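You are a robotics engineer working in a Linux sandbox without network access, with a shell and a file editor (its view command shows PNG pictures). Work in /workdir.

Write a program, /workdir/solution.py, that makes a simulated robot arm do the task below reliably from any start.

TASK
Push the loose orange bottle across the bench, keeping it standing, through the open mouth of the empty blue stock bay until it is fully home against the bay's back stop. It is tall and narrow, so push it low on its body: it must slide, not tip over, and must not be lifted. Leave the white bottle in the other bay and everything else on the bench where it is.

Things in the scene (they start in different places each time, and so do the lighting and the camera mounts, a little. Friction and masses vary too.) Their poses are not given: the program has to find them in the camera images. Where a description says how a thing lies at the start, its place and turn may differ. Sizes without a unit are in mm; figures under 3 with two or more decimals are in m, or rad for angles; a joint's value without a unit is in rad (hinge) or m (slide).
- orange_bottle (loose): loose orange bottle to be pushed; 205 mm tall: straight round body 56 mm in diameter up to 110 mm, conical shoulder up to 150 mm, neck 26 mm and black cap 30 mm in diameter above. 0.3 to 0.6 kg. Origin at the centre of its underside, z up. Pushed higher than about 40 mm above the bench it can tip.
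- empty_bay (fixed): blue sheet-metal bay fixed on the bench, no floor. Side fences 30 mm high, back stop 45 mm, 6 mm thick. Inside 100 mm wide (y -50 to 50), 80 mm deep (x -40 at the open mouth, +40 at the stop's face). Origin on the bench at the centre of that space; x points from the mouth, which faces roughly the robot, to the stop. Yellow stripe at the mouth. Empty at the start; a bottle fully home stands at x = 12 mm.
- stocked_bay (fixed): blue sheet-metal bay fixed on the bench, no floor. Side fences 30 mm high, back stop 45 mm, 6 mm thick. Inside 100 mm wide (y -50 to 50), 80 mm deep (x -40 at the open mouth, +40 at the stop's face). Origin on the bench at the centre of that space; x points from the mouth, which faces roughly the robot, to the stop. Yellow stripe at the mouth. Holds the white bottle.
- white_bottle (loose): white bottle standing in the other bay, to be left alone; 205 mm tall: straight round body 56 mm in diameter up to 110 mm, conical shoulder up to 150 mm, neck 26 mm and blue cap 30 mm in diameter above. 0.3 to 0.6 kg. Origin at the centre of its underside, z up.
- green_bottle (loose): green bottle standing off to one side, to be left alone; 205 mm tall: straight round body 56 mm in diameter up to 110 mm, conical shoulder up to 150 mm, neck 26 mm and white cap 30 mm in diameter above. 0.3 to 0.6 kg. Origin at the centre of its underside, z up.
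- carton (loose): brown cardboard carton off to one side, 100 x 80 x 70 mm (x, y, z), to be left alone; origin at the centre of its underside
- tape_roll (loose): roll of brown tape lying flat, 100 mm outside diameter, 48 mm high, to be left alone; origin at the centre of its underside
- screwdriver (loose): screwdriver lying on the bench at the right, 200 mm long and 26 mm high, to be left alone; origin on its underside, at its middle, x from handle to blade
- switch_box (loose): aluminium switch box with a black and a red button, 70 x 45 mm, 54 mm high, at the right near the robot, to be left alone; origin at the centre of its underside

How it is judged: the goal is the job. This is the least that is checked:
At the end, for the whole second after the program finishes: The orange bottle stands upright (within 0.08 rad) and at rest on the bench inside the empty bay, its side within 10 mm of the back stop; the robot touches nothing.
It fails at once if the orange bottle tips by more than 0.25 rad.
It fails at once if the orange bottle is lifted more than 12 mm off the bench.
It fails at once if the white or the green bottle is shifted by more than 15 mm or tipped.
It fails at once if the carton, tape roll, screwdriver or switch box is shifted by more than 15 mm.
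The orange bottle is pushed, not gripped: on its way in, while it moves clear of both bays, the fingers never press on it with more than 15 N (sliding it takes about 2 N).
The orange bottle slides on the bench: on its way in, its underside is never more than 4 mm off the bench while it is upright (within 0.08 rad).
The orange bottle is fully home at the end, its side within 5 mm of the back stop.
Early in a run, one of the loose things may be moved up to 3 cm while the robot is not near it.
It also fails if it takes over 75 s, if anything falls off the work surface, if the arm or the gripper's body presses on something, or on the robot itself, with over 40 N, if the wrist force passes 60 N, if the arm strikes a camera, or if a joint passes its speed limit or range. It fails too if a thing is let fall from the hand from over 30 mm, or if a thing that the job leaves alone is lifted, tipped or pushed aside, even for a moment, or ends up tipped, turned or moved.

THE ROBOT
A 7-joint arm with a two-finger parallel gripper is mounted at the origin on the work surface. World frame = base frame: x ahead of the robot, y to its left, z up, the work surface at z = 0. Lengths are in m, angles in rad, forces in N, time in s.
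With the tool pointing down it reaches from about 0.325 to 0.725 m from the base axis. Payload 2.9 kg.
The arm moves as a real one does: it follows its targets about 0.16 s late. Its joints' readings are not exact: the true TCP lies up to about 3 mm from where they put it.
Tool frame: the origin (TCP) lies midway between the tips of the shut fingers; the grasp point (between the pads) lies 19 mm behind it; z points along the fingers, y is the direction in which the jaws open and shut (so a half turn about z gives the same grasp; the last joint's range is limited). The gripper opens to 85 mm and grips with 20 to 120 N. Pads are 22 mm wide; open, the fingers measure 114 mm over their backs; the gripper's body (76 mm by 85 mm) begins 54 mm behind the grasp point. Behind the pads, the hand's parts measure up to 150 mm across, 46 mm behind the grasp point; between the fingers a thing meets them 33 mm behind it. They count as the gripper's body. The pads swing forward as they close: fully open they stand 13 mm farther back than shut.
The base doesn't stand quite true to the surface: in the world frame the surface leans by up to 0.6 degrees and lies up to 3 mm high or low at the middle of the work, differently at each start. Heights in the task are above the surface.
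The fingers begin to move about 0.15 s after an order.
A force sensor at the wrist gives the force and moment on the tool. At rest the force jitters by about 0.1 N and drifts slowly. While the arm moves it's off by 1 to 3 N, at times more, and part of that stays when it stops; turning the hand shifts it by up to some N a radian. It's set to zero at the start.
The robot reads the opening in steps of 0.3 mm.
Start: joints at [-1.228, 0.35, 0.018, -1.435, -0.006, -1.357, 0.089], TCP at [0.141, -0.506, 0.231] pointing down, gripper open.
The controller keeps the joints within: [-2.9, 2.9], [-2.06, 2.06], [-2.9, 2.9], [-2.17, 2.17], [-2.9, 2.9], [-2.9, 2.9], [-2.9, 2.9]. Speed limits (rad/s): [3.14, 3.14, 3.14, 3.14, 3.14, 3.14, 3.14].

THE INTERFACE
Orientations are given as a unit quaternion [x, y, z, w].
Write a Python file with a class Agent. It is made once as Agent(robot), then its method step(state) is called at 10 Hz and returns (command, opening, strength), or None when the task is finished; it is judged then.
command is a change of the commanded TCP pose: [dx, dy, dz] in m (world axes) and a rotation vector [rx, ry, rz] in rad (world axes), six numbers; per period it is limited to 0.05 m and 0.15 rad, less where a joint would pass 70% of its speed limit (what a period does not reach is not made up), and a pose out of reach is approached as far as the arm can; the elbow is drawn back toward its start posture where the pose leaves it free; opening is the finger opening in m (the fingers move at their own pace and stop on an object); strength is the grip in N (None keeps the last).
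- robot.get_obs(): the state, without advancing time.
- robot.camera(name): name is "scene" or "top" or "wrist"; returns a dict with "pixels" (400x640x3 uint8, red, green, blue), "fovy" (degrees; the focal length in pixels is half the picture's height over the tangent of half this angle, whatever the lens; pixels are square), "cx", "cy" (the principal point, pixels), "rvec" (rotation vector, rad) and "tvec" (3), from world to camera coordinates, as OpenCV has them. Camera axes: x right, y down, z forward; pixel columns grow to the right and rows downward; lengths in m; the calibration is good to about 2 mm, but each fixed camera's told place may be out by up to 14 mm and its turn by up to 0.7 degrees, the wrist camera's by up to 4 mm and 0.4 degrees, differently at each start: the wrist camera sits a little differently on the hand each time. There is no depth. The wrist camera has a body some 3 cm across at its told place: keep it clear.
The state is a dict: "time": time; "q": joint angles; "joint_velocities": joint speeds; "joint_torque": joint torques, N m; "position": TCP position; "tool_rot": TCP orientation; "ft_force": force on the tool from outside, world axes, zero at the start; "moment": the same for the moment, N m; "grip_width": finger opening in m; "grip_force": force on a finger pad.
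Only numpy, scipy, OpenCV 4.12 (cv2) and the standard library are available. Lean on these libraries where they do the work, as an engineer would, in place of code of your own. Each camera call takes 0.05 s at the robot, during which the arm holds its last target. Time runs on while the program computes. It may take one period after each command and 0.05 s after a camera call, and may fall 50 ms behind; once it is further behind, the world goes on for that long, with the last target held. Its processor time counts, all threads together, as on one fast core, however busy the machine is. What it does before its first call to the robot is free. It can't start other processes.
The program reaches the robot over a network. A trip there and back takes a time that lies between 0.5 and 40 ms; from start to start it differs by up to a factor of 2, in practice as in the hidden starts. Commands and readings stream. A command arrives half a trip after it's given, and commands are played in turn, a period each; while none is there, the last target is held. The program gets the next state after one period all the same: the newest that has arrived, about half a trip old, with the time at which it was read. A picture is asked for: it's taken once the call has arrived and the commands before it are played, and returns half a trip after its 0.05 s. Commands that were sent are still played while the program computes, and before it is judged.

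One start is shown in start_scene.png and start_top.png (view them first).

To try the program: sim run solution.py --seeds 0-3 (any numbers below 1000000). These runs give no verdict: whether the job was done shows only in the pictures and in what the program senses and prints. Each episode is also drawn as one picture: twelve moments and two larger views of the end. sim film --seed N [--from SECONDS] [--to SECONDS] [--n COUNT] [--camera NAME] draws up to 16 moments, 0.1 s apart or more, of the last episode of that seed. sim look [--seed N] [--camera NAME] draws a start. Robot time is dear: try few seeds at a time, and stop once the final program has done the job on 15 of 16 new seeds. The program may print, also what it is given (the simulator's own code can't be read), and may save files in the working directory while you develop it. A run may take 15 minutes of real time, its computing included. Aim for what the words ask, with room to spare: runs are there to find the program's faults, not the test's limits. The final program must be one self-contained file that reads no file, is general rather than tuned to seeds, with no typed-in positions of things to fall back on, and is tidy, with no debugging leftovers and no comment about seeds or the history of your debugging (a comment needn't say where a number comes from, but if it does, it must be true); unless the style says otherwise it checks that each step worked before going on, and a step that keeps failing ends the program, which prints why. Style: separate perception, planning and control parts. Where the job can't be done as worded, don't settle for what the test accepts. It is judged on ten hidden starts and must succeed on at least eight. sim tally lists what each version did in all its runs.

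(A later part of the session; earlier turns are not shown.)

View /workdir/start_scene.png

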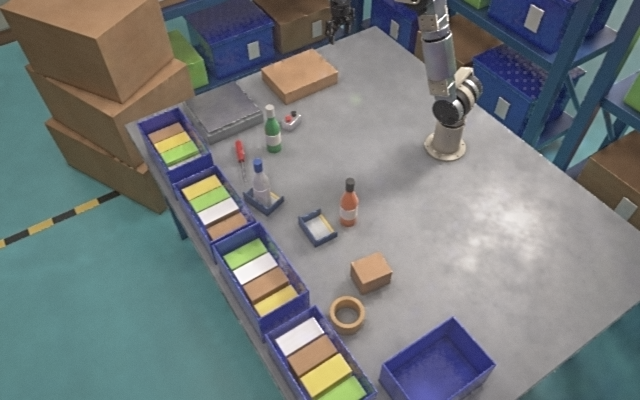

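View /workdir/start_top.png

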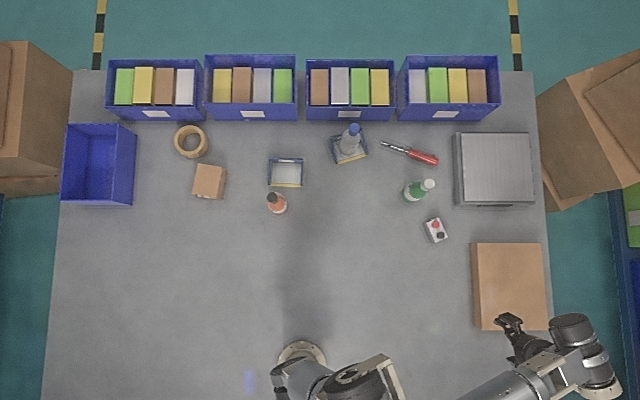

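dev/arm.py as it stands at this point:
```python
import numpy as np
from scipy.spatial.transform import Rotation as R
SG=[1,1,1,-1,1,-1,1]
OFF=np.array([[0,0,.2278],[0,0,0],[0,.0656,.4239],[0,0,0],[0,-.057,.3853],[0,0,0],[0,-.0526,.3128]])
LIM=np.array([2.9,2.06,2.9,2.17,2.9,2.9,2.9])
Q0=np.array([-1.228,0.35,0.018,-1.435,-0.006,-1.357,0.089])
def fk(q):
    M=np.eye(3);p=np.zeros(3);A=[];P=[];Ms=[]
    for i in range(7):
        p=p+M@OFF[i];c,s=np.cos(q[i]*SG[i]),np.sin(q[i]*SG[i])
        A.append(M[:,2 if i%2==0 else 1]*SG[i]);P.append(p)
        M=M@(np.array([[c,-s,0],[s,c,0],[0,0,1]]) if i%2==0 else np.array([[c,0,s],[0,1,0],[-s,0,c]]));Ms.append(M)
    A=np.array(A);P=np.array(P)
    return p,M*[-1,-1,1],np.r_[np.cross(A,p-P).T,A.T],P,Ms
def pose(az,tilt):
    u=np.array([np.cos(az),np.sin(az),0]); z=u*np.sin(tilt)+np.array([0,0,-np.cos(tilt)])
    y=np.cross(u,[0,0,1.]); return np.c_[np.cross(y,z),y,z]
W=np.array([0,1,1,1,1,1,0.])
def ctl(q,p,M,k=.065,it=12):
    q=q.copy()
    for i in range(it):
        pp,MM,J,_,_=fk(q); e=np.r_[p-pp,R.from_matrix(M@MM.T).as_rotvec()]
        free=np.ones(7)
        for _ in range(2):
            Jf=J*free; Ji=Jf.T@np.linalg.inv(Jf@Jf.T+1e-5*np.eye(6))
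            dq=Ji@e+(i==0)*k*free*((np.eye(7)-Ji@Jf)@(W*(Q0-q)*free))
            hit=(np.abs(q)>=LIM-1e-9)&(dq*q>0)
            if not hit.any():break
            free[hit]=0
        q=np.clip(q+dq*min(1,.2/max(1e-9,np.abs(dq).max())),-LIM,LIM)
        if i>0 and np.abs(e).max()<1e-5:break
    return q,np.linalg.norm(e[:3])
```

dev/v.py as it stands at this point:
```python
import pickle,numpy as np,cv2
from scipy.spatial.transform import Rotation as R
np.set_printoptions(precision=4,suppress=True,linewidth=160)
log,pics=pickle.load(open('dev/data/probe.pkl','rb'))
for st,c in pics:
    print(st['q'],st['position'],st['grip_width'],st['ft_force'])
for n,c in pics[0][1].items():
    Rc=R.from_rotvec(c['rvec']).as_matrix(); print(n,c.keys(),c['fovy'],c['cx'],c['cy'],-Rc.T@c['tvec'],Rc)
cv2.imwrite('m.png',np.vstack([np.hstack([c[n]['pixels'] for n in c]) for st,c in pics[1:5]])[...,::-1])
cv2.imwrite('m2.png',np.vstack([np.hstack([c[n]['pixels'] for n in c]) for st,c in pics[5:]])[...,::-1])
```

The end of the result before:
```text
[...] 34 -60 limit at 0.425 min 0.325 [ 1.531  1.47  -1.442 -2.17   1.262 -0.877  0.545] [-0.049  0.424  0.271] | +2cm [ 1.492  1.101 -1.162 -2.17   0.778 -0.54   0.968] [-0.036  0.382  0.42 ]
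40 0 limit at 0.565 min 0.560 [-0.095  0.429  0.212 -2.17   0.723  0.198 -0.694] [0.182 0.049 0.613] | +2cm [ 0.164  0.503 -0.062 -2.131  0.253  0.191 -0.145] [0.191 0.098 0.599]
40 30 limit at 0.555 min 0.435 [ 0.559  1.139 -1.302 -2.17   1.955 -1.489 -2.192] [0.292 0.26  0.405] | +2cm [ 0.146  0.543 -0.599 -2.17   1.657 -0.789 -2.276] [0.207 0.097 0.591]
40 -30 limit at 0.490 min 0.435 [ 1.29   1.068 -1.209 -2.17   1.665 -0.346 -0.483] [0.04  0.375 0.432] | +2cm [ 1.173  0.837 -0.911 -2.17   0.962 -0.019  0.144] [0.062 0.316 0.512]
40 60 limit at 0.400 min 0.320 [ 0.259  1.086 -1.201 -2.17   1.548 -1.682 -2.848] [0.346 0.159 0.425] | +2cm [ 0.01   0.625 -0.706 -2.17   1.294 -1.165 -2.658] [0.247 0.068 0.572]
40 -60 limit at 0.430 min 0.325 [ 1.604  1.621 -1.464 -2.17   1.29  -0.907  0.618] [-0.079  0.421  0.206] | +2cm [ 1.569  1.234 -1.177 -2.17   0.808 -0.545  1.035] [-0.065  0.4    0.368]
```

```bash
cd /workdir; cat > dev/probe2.py <<'E'
import numpy as np, pickle, time, os
from scipy.spatial.transform import Rotation as R
def pose(az,tilt):
    u=np.array([np.cos(az),np.sin(az),0]); z=u*np.sin(tilt)+np.array([0,0,-np.cos(tilt)])
    y=np.cross(u,[0,0,1.])
    return R.from_matrix(np.c_[np.cross(y,z),y,z])
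def pol(r,b,z): return np.array([r*np.cos(b),r*np.sin(b),z])
REACH=False
class Agent:
    def __init__(s,robot):
        s.r=robot; s.log=[]; s.pics=[]; s.g=s.run()
    def snap(s,names=('top','scene','wrist')):
        s.pics.append((s.r.get_obs(),{n:s.r.camera(n) for n in names}))
    def go(s,p,r,w,T):
        n=int(T*10); p0,r0=s.p.copy(),s.R; dv=(r*r0.inv()).as_rotvec(); a0=0
        for i in range(1,n+1):
            a=(1-np.cos(np.pi*i/n))/2
            yield (np.r_[(np.array(p)-p0)*(a-a0),dv*(a-a0)],w,None); a0=a
        s.p=np.array(p,float); s.R=r
        for i in range(4): yield (np.zeros(6),w,None)
    def run(s):
        st=s.st; s.p=np.array(st['position']); s.R=R.from_quat(st['tool_rot'])
        s.snap()
        yield from s.go(pol(.5,-.9,.31),pose(-.9,.1),.085,1.2)
        for b in (-.45,0,.45):
            yield from s.go(pol(.5,b,.31),pose(b,.26),.085,1.2); s.snap()
        if REACH:
            b=1.0
            yield from s.go(pol(.55,b,.25),pose(b,0),.04,1.5)
            yield from s.go(pol(.55,b,.04),pose(b,.576),.04,2); s.snap()
            yield from s.go(pol(.46,b,.04),pose(b,.576),.04,3); s.snap()
            yield from s.go(pol(.43,b,.04),pose(b+.55,.576),.04,2); s.snap()
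            yield from s.go(pol(.40,b,.04),pose(b+1.57,.576),.04,2); s.snap()
            yield from s.go(pol(.46,b,.04),pose(b,.576),.04,3); s.snap()
            yield from s.go(pol(.43,b,.04),pose(b-.55,.576),.04,2); s.snap()
    def step(s,st):
        s.st=st; s.log.append(dict(st))
        c=next(s.g,None); s.log[-1]['cmd']=c
        if c is None: pickle.dump((s.log,s.pics),open('/workdir/dev/data/s_%d.pkl'%time.time_ns(),'wb'))
        return c
E
sed 's/^REACH=False/REACH=True/' dev/probe2.py > dev/probe3.py
sim run dev/probe3.py --seeds 9; for s in 14 16 25 13 3; do sim run dev/probe2.py --seeds $s; done; cd dev/data; set -- 9 14 16 25 13 3; for f in s_*.pkl; do mv $f sv$1.pkl; shift; done; ls
```

```text
seed 9: ran (28.32 s)
  peaks (forces smoothed over 0.04 s; joint_speed as a share of its limit): {'wrist_N': 2.26, 'joint_speed': 0.35}
seed 9 drawn, picture: /workdir/pics/film_2_9.png
1 run
seed 14: ran (8.65 s)
  peaks (forces smoothed over 0.04 s; joint_speed as a share of its limit): {'wrist_N': 2.31, 'joint_speed': 0.14}
seed 14 drawn, picture: /workdir/pics/film_3_14.png
1 run
seed 16: ran (8.79 s)
  peaks (forces smoothed over 0.04 s; joint_speed as a share of its limit): {'wrist_N': 2.3, 'joint_speed': 0.14}
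seed 16 drawn, picture: /workdir/pics/film_4_16.png
1 run
seed 25: ran (8.73 s)
  peaks (forces smoothed over 0.04 s; joint_speed as a share of its limit): {'wrist_N': 2.36, 'joint_speed': 0.15}
seed 25 drawn, picture: /workdir/pics/film_5_25.png
1 run
seed 13: ran (8.79 s)
  peaks (forces smoothed over 0.04 s; joint_speed as a share of its limit): {'wrist_N': 2.16, 'joint_speed': 0.15}
seed 13 drawn, picture: /workdir/pics/film_6_13.png
1 run
seed 3: ran (8.7 s)
  peaks (forces smoothed over 0.04 s; joint_speed as a share of its limit): {'wrist_N': 2.42, 'joint_speed': 0.15}
seed 3 drawn, picture: /workdir/pics/film_7_3.png
1 run
probe.pkl
sv13.pkl
sv14.pkl
sv16.pkl
sv25.pkl
sv3.pkl
sv9.pkl
```

```bash
cd /workdir; cat > dev/v.py <<'E'
import pickle,sys;sys.path.insert(0,'dev')
from arm import *
import cv2
np.set_printoptions(precision=3,suppress=True,linewidth=170)
rows=[];d=[]
for s in (9,14,16,25,13,3):
    log,pics=pickle.load(open(f'dev/data/sv{s}.pkl','rb'))
    rows.append(np.hstack([c['wrist']['pixels'] for _,c in pics[1:4]]))
    st,c=pics[1];c=c['wrist'];Rc=R.from_rotvec(c['rvec']).as_matrix();M=R.from_quat(st['tool_rot']).as_matrix()
    print(s,M.T@(-Rc.T@c['tvec']-st['position']),M.T@Rc[2],c['fovy'],[round(p[0]['time'],1) for p in pics[:4]])
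    d.append(np.hstack([cv2.absdiff(pics[0][1]['scene']['pixels'],pics[k][1]['scene']['pixels'])[80:350,180:480] for k in (1,2,3)]))
cv2.imwrite('m.png',np.vstack(rows[:5])[...,::-1]);cv2.imwrite('m2.png',np.hstack([np.vstack(d[:3]),np.vstack(d[3:])])[...,::-1]*2)
log,pics=pickle.load(open(f'dev/data/sv9.pkl','rb'))
q=Q0.copy();p,M,*_=fk(q)
for i,l in enumerate(log[:-3]):
    c=l['cmd'][0];p=p+c[:3];M=R.from_rotvec(c[3:]).as_matrix()@M
    q,e=ctl(q,p,M);m=log[i+2]
    if i>85 and i%4==0:print(i,m['q'],m['q']-q,(m['position']-p)*1000,(R.from_quat(m['tool_rot'])*R.from_matrix(M).inv()).as_rotvec(),m['ft_force'])
E
python3 dev/v.py
```

View /workdir/m.png

View /workdir/m2.png

```text
9 [ 0.069  0.008 -0.141] [-0.276  0.     0.961] 66.33845088724907 [0.0, 3.4, 5.2, 7.1]
14 [ 0.069  0.008 -0.141] [-0.276  0.     0.961] 66.33845088724907 [0.0, 3.4, 5.3, 7.1]
16 [ 0.069  0.008 -0.141] [-0.276  0.001  0.961] 66.33845088724907 [0.0, 3.5, 5.3, 7.2]
25 [ 0.069  0.008 -0.141] [-0.276  0.     0.961] 66.33845088724907 [0.0, 3.4, 5.3, 7.2]
13 [ 0.069  0.008 -0.141] [-0.276  0.001  0.961] 66.33845088724907 [0.0, 3.5, 5.3, 7.2]
3 [ 0.069  0.008 -0.141] [-0.276  0.     0.961] 66.33845088724907 [0.0, 3.4, 5.3, 7.1]
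88 [ 0.887  0.316  0.265 -1.526 -0.102 -1.218  0.163] [-0.014  0.015  0.023  0.042 -0.006 -0.057  0.005] [-0.012  1.62   7.243] [-0.023  0.015  0.001] [ 0.259 -0.259  0.528]
92 [ 0.948  0.274  0.183 -1.771 -0.101 -0.852  0.174] [-0.02   0.009  0.027  0.054  0.006 -0.085 -0.003] [-1.551  2.517 10.504] [-0.03   0.025 -0.   ] [ 0.388 -0.595 -0.215]
96 [ 1.054  0.289  0.076 -2.006 -0.166 -0.422  0.25 ] [-0.025 -0.016  0.042  0.042  0.017 -0.087 -0.015] [-4.684  6.086 13.166] [-0.022  0.018  0.007] [-0.328 -0.461 -0.941]
100 [ 1.222  0.383 -0.113 -2.125 -0.193 -0.091  0.304] [-0.02  -0.021  0.037  0.019  0.007 -0.054 -0.013] [-5.799  6.294  7.448] [-0.011  0.011  0.012] [-0.368  0.476  0.294]
104 [ 1.268  0.419 -0.171 -2.143 -0.113 -0.009  0.239] [ 0.004 -0.002  0.002  0.005  0.024 -0.007 -0.023] [-2.07   2.064  1.227] [0.001 0.001 0.004] [-0.167 -0.271 -0.033]
108 [ 1.268  0.421 -0.176 -2.141 -0.058 -0.011  0.185] [ 0.002  0.001 -0.002  0.002  0.029 -0.002 -0.027] [-0.036 -0.701 -0.437] [-0.    -0.    -0.001] [-0.272 -0.033 -0.28 ]
112 [ 1.279  0.416 -0.184 -2.141  0.006 -0.013  0.123] [ 0.001  0.006 -0.001  0.016  0.046 -0.008 -0.045] [1.825 3.385 0.223] [ 0.001 -0.002  0.   ] [0.073 0.171 0.125]
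116 [ 1.299  0.397 -0.203 -2.16   0.135 -0.017 -0.003] [-0.     0.004 -0.001  0.01   0.009 -0.005 -0.011] [1.818 3.083 0.637] [ 0.001 -0.002  0.001] [-0.439 -0.326  0.038]
120 [ 1.331  0.377 -0.241 -2.166  0.395 -0.035 -0.267] [-0.002  0.004  0.004  0.004 -0.047  0.003  0.041] [2.34  3.466 0.705] [-0.001 -0.005  0.006] [-0.449 -0.297 -0.305]
124 [ 1.378  0.362 -0.312 -2.168  0.711 -0.066 -0.591] [-0.006  0.002  0.013  0.002 -0.06   0.006  0.055] [2.324 3.341 0.66 ] [-0.002 -0.005  0.007] [-0.009  0.099 -0.47 ]
128 [ 1.452  0.359 -0.427 -2.168  1.011 -0.111 -0.897] [-0.012 -0.005  0.022  0.002 -0.056  0.01   0.05 ] [1.882 3.344 1.827] [ 0.001 -0.005  0.007] [-0.291  0.156  0.084]
132 [ 1.547  0.376 -0.562 -2.168  1.229 -0.166 -1.11 ] [-0.015 -0.013  0.024  0.002 -0.037  0.012  0.028] [1.148 3.633 3.676] [ 0.006 -0.005  0.007] [ 0.116  0.042 -0.284]
136 [ 1.606  0.401 -0.643 -2.17   1.324 -0.202 -1.19 ] [-0.002 -0.005  0.006  0.    -0.011  0.004  0.008] [0.01  0.984 1.409] [ 0.002 -0.002  0.002] [-0.073  0.015 -0.077]
140 [ 1.611  0.405 -0.651 -2.17   1.332 -0.206 -1.195] [ 0.003 -0.001 -0.002 -0.    -0.002  0.001  0.004] [-0.193 -0.118  0.343] [ 0. -0. -0.] [-0.121  0.134 -0.013]
144 [ 1.605  0.411 -0.676 -2.17   1.391 -0.252 -1.305] [ 0.008 -0.003  0.009 -0.    -0.023  0.019  0.043] [-1.02   1.133  0.187] [-0.     0.    -0.012] [-0.046  0.25  -0.151]
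148 [ 1.573  0.43  -0.738 -2.17   1.465 -0.391 -1.543] [ 0.016 -0.005  0.009 -0.    -0.018  0.032  0.049] [-0.525  0.895 -0.341] [-0.005 -0.002 -0.021] [-0.19   0.402 -0.251]
152 [ 1.479  0.436 -0.746 -2.17   1.455 -0.533 -1.744] [ 0.062  0.021 -0.057 -0.001  0.03   0.006  0.026] [ 1.644 -1.886 -0.751] [-0.006 -0.003 -0.038] [-0.581 -0.296  0.142]
156 [ 1.394  0.446 -0.732 -2.157  1.404 -0.651 -1.88 ] [ 0.126  0.059 -0.146  0.008  0.074 -0.049 -0.011] [ 0.093 -2.412 -1.222] [-0.005 -0.    -0.028] [-0.183  0.068 -0.187]
160 [ 1.354  0.454 -0.721 -2.141  1.376 -0.707 -1.939] [ 0.179  0.091 -0.223  0.027  0.104 -0.101 -0.05 ] [ 0.065 -0.359  0.129] [-0.    -0.    -0.007] [-0.272 -0.258  0.029]
164 [ 1.351  0.455 -0.72  -2.14   1.373 -0.712 -1.944] [ 0.185  0.095 -0.232  0.03   0.106 -0.11  -0.057] [-0.269 -0.096  0.339] [ 0. -0.  0.] [-0.443 -0.151  0.328]
168 [ 1.316  0.467 -0.711 -2.122  1.342 -0.764 -1.995] [ 0.242  0.11  -0.293  0.033  0.144 -0.113 -0.057] [0.119 0.683 0.31 ] [ 0.    -0.    -0.026] [-0.443  0.124 -0.222]
172 [ 1.221  0.51  -0.679 -2.055  1.238 -0.914 -2.141] [ 0.279  0.119 -0.345  0.034  0.184 -0.114 -0.067] [0.829 1.566 0.198] [-0.    -0.001 -0.055] [-0.883  0.031 -0.099]
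176 [ 1.127  0.565 -0.618 -1.954  1.09  -1.074 -2.309] [ 0.288  0.122 -0.379  0.04   0.209 -0.12  -0.094] [0.938 1.688 0.047] [-0.    -0.001 -0.062] [-0.368 -0.179  0.034]
180 [ 1.044  0.587 -0.51  -1.87   0.932 -1.163 -2.419] [ 0.262  0.106 -0.358  0.048  0.192 -0.107 -0.108] [0.591 1.001 0.024] [-0.    -0.    -0.046] [ 0.119  0.302 -0.032]
184 [ 0.978  0.582 -0.406 -1.842  0.829 -1.181 -2.449] [ 0.228  0.093 -0.309  0.054  0.151 -0.096 -0.111] [-1.078 -0.921 -1.872] [-0.004  0.005 -0.011] [-0.11  -0.22  -0.174]
188 [ 0.917  0.549 -0.319 -1.853  0.781 -1.154 -2.421] [ 0.192  0.067 -0.254  0.049  0.117 -0.077 -0.095] [0.081 0.193 0.501] [ 0.001 -0.    -0.   ] [-0.081 -0.25   0.011]
192 [ 0.882  0.525 -0.277 -1.877  0.775 -1.118 -2.38 ] [ 0.178  0.06  -0.229  0.05   0.091 -0.076 -0.092] [-0.298 -1.787  0.037] [-0.002 -0.001  0.021] [-0.355 -0.131 -0.591]
196 [ 0.858  0.482 -0.258 -1.937  0.835 -1.031 -2.286] [ 0.164  0.057 -0.206  0.052  0.07  -0.083 -0.09 ] [-1.007 -1.569  0.285] [-0.    -0.001  0.042] [-0.719 -0.085 -0.459]
200 [ 0.874  0.425 -0.271 -2.025  0.951 -0.892 -2.149] [ 0.164  0.061 -0.206  0.057  0.058 -0.098 -0.093] [-1.679 -1.206  0.38 ] [0.001 0.001 0.057] [-0.558 -0.764  0.454]
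204 [ 0.96   0.364 -0.313 -2.119  1.103 -0.702 -1.971] [ 0.147  0.058 -0.192  0.051  0.044 -0.104 -0.088] [-1.639 -1.121  0.534] [0.001 0.002 0.061] [ 0.113 -0.343  0.05 ]
208 [ 1.221  0.356 -0.496 -2.165  1.304 -0.532 -1.784] [-0.059 -0.012  0.039  0.005 -0.037 -0.034 -0.031] [-1.167 -0.362  2.764] [0.007 0.004 0.052] [-0.788 -0.785  0.613]
212 [ 1.513  0.408 -0.69  -2.168  1.448 -0.4   -1.559] [-0.019 -0.003 -0.006  0.002  0.002 -0.044 -0.044] [-2.278  0.239  2.36 ] [0.009 0.009 0.035] [-0.5   -0.026 -0.071]
216 [ 1.651  0.438 -0.744 -2.167  1.447 -0.298 -1.325] [ 0.051  0.031 -0.088  0.002  0.086 -0.073 -0.075] [-5.058 -1.875 -0.099] [0.01  0.019 0.007] [-0.422 -0.391 -0.097]
220 [ 1.691  0.457 -0.765 -2.158  1.43  -0.274 -1.263] [ 0.083  0.051 -0.116  0.012  0.096 -0.068 -0.064] [-1.299 -0.578  0.241] [ 0.003  0.005 -0.004] [-0.434 -0.154 -0.117]
224 [ 1.704  0.463 -0.774 -2.155  1.427 -0.269 -1.25 ] [ 0.074  0.05  -0.108  0.015  0.093 -0.066 -0.074] [0.069 0.222 0.431] [ 0.001 -0.     0.004] [-0.343 -0.246  0.033]
228 [ 1.817  0.505 -0.847 -2.155  1.408 -0.243 -1.09 ] [ 0.024  0.037 -0.07   0.015  0.117 -0.068 -0.131] [0.895 2.405 0.843] [0.004 0.001 0.02 ] [-0.203 -0.151  0.034]
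232 [ 2.025  0.638 -1.001 -2.152  1.357 -0.254 -0.758] [-0.003  0.037 -0.062  0.013  0.189 -0.073 -0.221] [ 1.465  1.365 -0.429] [0.003 0.001 0.025] [-0.137 -0.373  0.238]
236 [ 2.193  0.832 -1.152 -2.133  1.315 -0.349 -0.419] [ 0.004  0.074 -0.09   0.016  0.245 -0.1   -0.26 ] [ 0.694  2.409 -0.31 ] [0.005 0.    0.026] [-0.527 -0.116 -0.313]
240 [ 2.266  0.964 -1.23  -2.114  1.284 -0.435 -0.2  ] [ 0.017  0.137 -0.138  0.026  0.323 -0.151 -0.301] [ 0.021  2.431 -0.032] [ 0.006 -0.001  0.014] [-0.353 -0.019 -0.18 ]
244 [ 2.28   0.996 -1.249 -2.11   1.269 -0.462 -0.147] [ 0.031  0.191 -0.19   0.041  0.422 -0.206 -0.375] [-0.168  0.254  0.315] [ 0.002 -0.001 -0.   ] [-0.118  0.074 -0.234]
```

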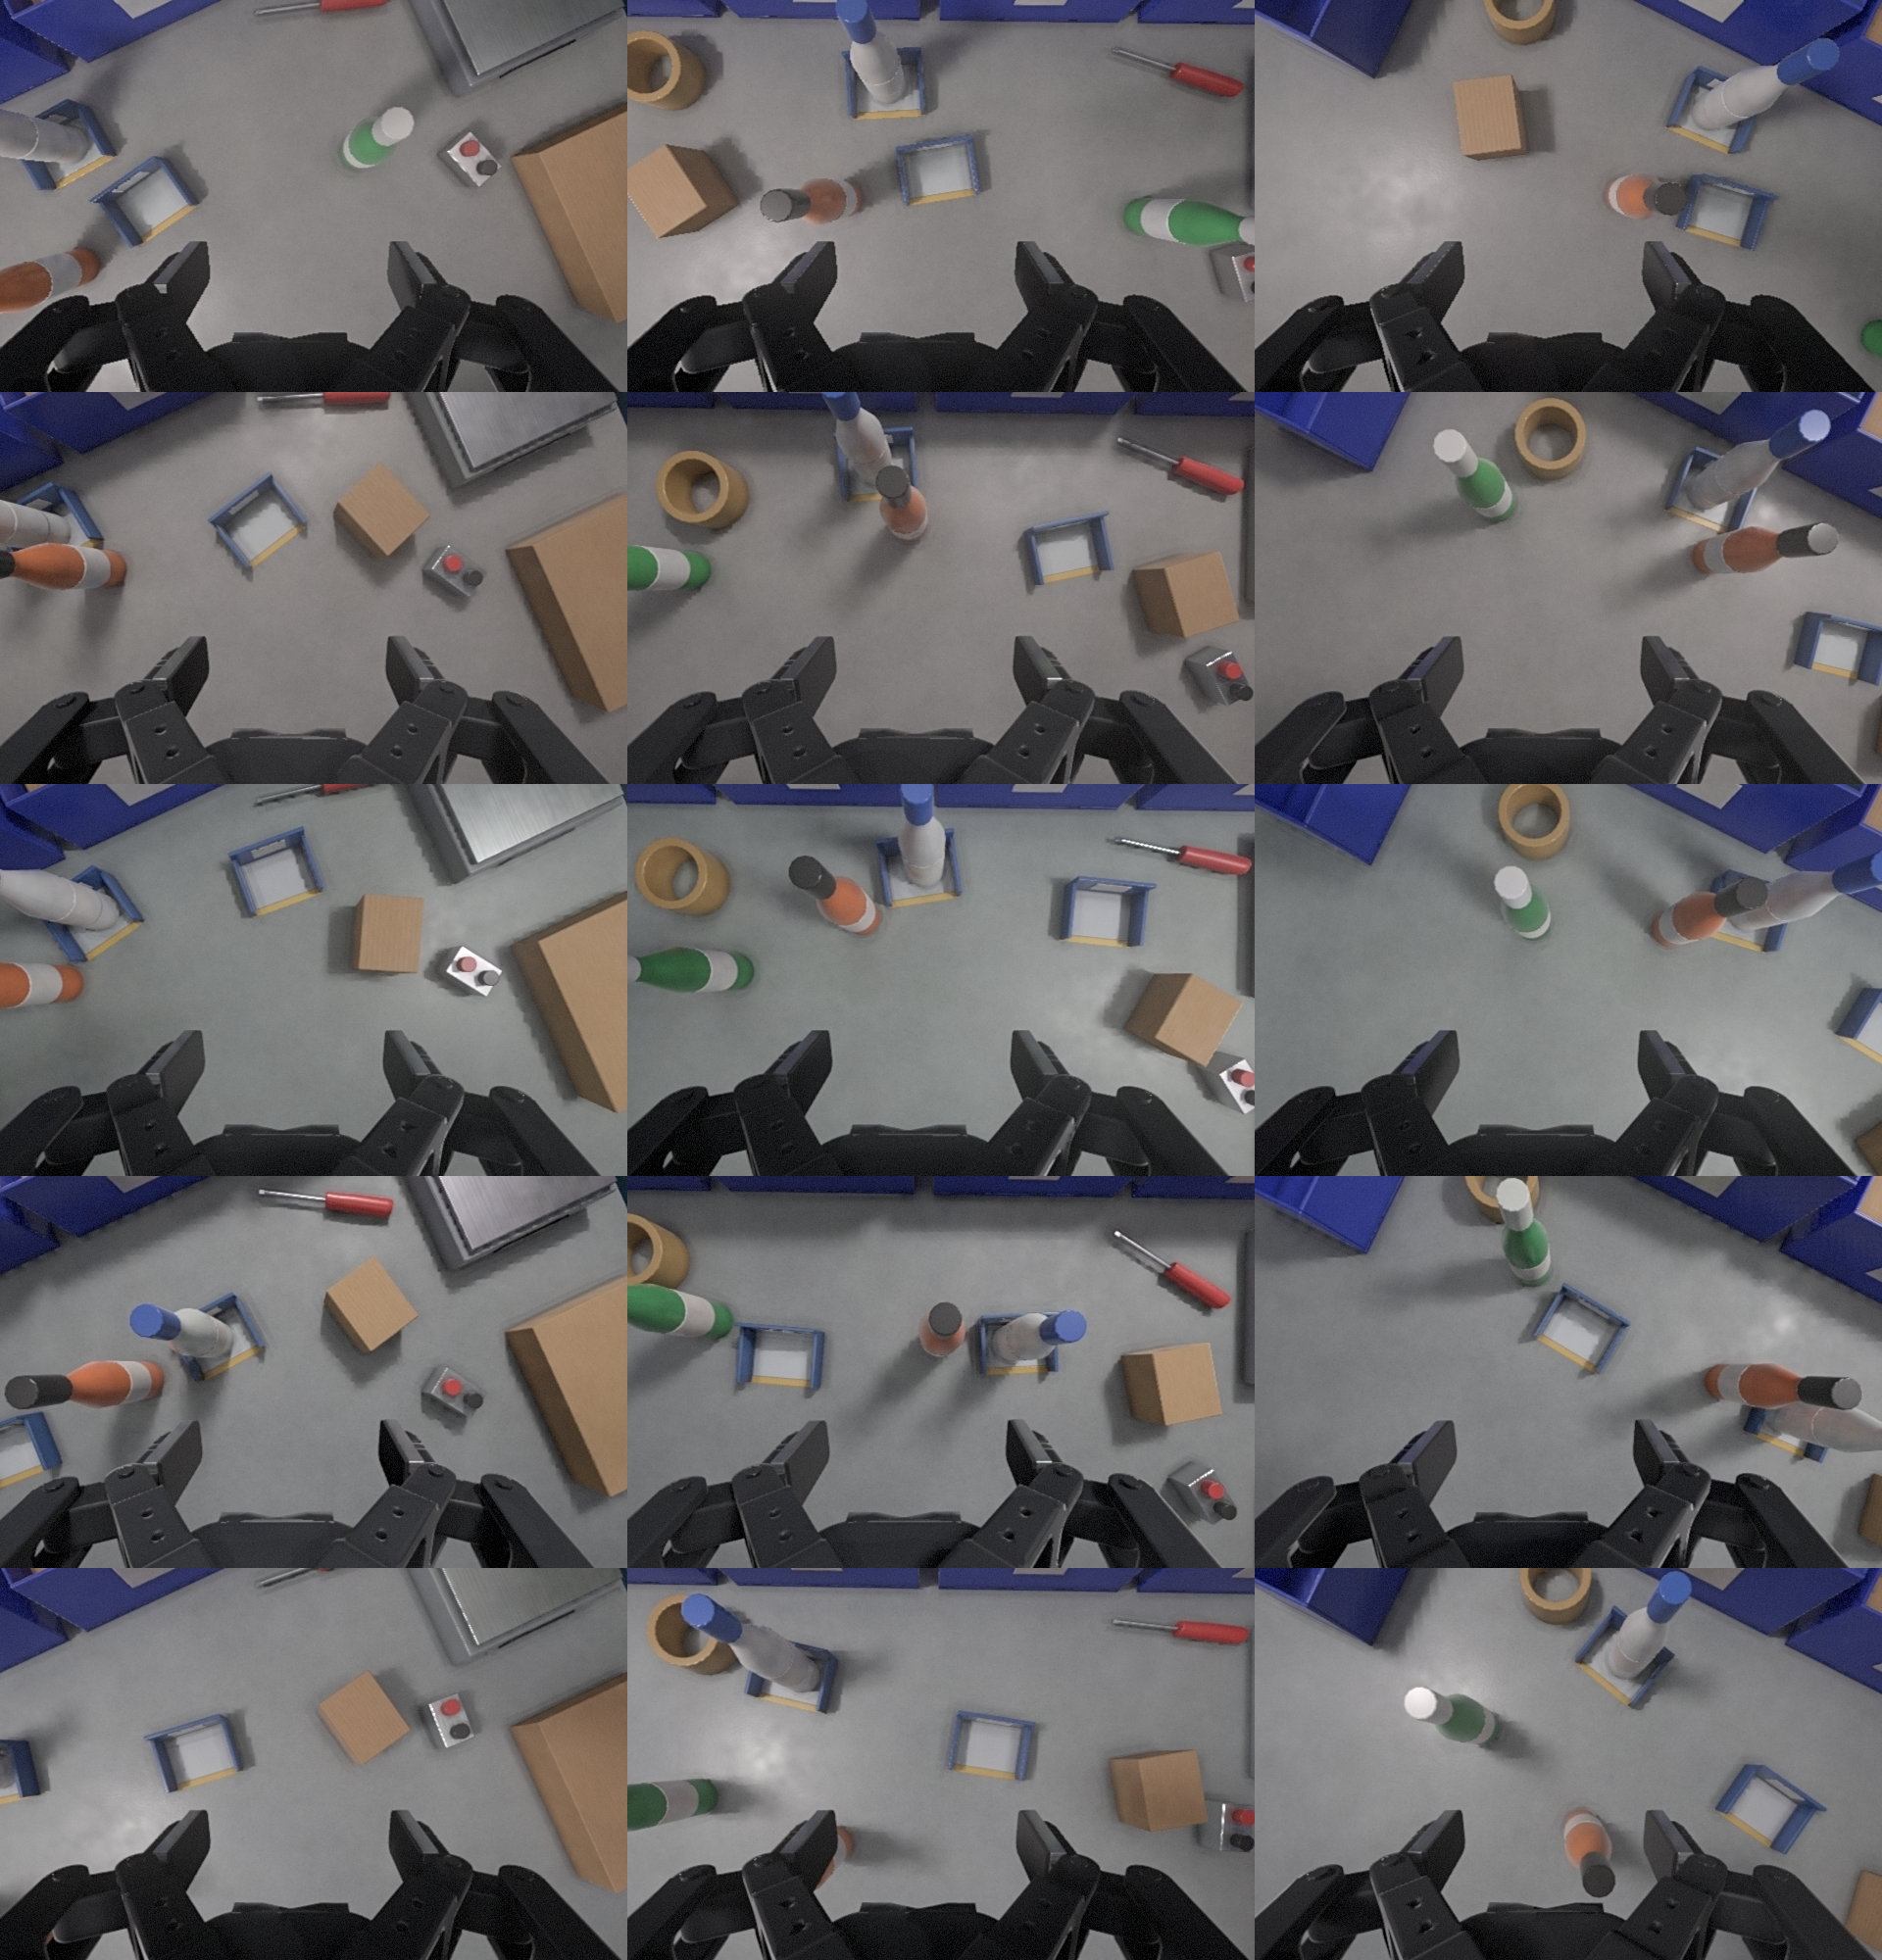

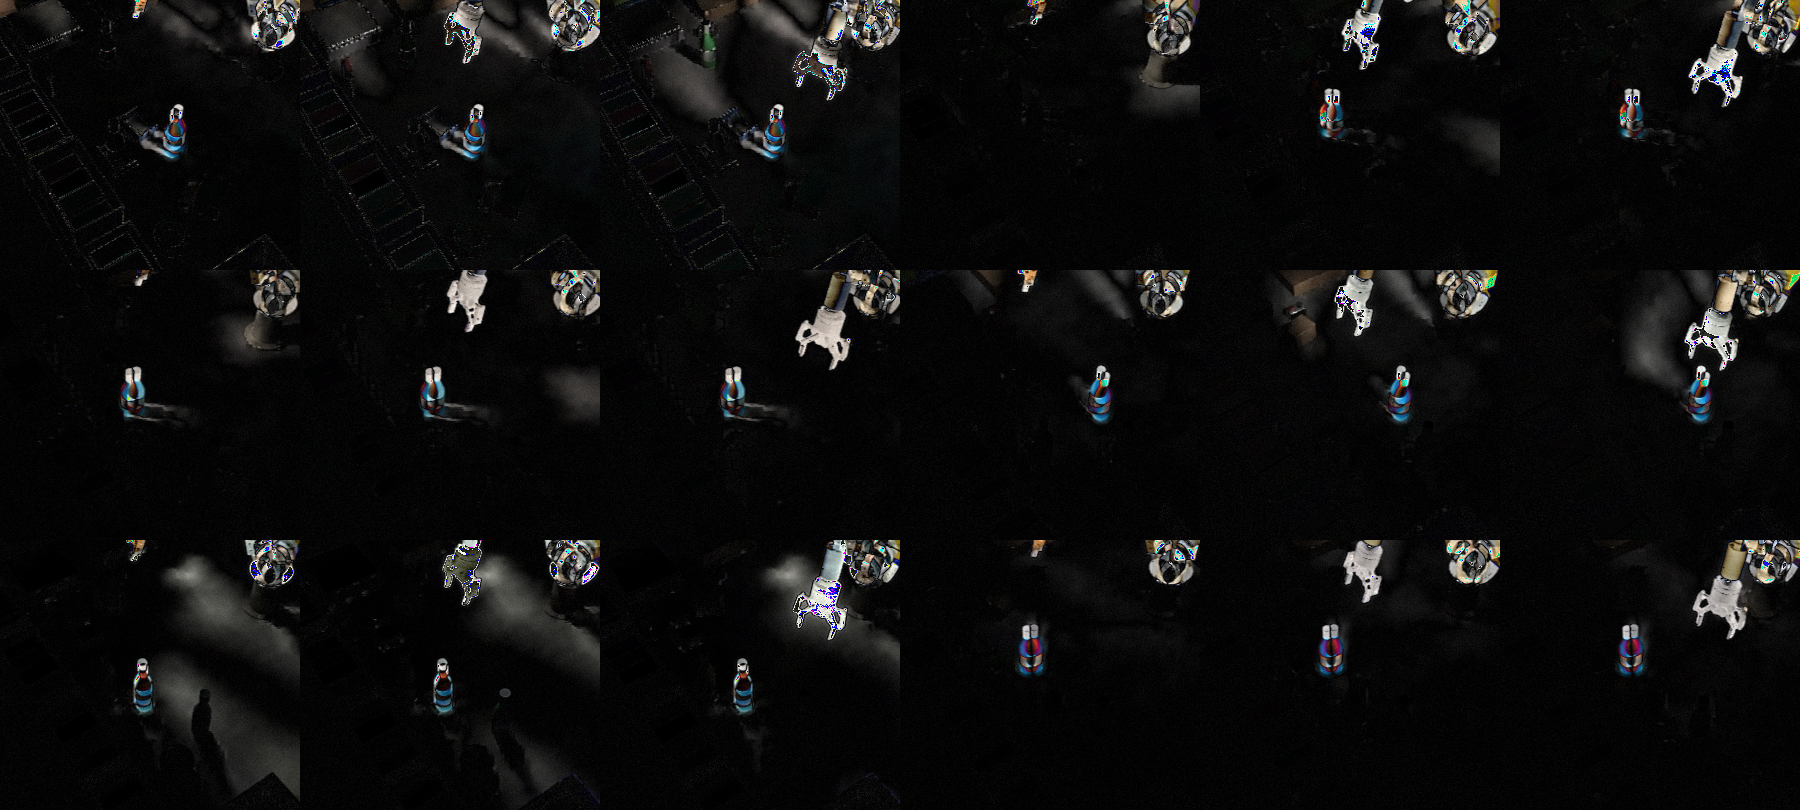

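```bash
cd /workdir; cat > dev/v.py <<'E'
import pickle,sys;sys.path.insert(0,'dev')
from arm import *
import cv2
def proj(c,P):
    Q=R.from_rotvec(c['rvec']).apply(P)+c['tvec'];f=200/np.tan(np.radians(c['fovy']/2));return Q[...,:2]/Q[...,2:]*f+[c['cx'],c['cy']],f/Q[...,2]
def spheres(q):
    p,M,J,P,Ms=fk(q);S=[]
    for y in (-.045,0,.04): S.append((P[5]+Ms[5]@[0,y,0],.042))
    for z in (.06,.12,.18,.24,.30): S.append((P[5]+Ms[4]@[0,0,-z],.045))
    for y in (-.0,.05,.1): S.append((P[3]+Ms[2]@[0,-y,0],.06))
    for s in (.11,.15,.19,.23,.27): S.append((p-M[:,2]*s,.038))
    for y in (-.055,.055): S.append((p+M@[0,y,-.07],.02))
    return S
out=[]
for f,k,n in [('probe',2,'top'),('probe',5,'top'),('probe',7,'top'),('probe',2,'scene'),('sv9',5,'top'),('sv9',7,'top'),('sv9',7,'scene'),('sv9',9,'scene')]:
    st,c=pickle.load(open(f'dev/data/{f}.pkl','rb'))[1][k];c=c[n]
    im=cv2.resize(c['pixels'],None,fx=2.5,fy=2.5,interpolation=cv2.INTER_CUBIC)
    for p,r in spheres(st['q']):
        u,s=proj(c,p);cv2.circle(im,tuple(((u+.5)*2.5).astype(int)),int(r*s[0]*2.5),(255,0,0),1)
    u=proj(c,fk(st['q'])[3][5])[0]*2.5
    out.append(cv2.getRectSubPix(im,(480,600),(float(u[0]),float(u[1]+40))))
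cv2.imwrite('m.png',np.vstack([np.hstack(out[:4]),np.hstack(out[4:])])[...,::-1])
L=lambda s:pickle.load(open(f'dev/data/sv{s}.pkl','rb'))[1]
a=L(14)[1][1]['wrist']['pixels'][60:240,0:330];b=L(16)[2][1]['wrist']['pixels'][0:180,150:480]
c=L(14)[0][1]['top']['pixels'][110:230,200:420];d=L(14)[0][1]['scene']['pixels'][130:250,200:420]
z=lambda i:cv2.resize(i,(990,540),interpolation=cv2.INTER_NEAREST)
cv2.imwrite('m2.png',np.vstack([np.hstack([z(a),z(b)]),np.hstack([z(c),z(d)])])[...,::-1])
E
python3 dev/v.py
```

View /workdir/m.png

View /workdir/m2.png

```text
Traceback (most recent call last):
  File "/workdir/dev/v.py", line 19, in <module>
    u,s=proj(c,p);cv2.circle(im,tuple(((u+.5)*2.5).astype(int)),int(r*s[0]*2.5),(255,0,0),1)
                                                                      ~^^^
IndexError: invalid index to scalar variable.
```

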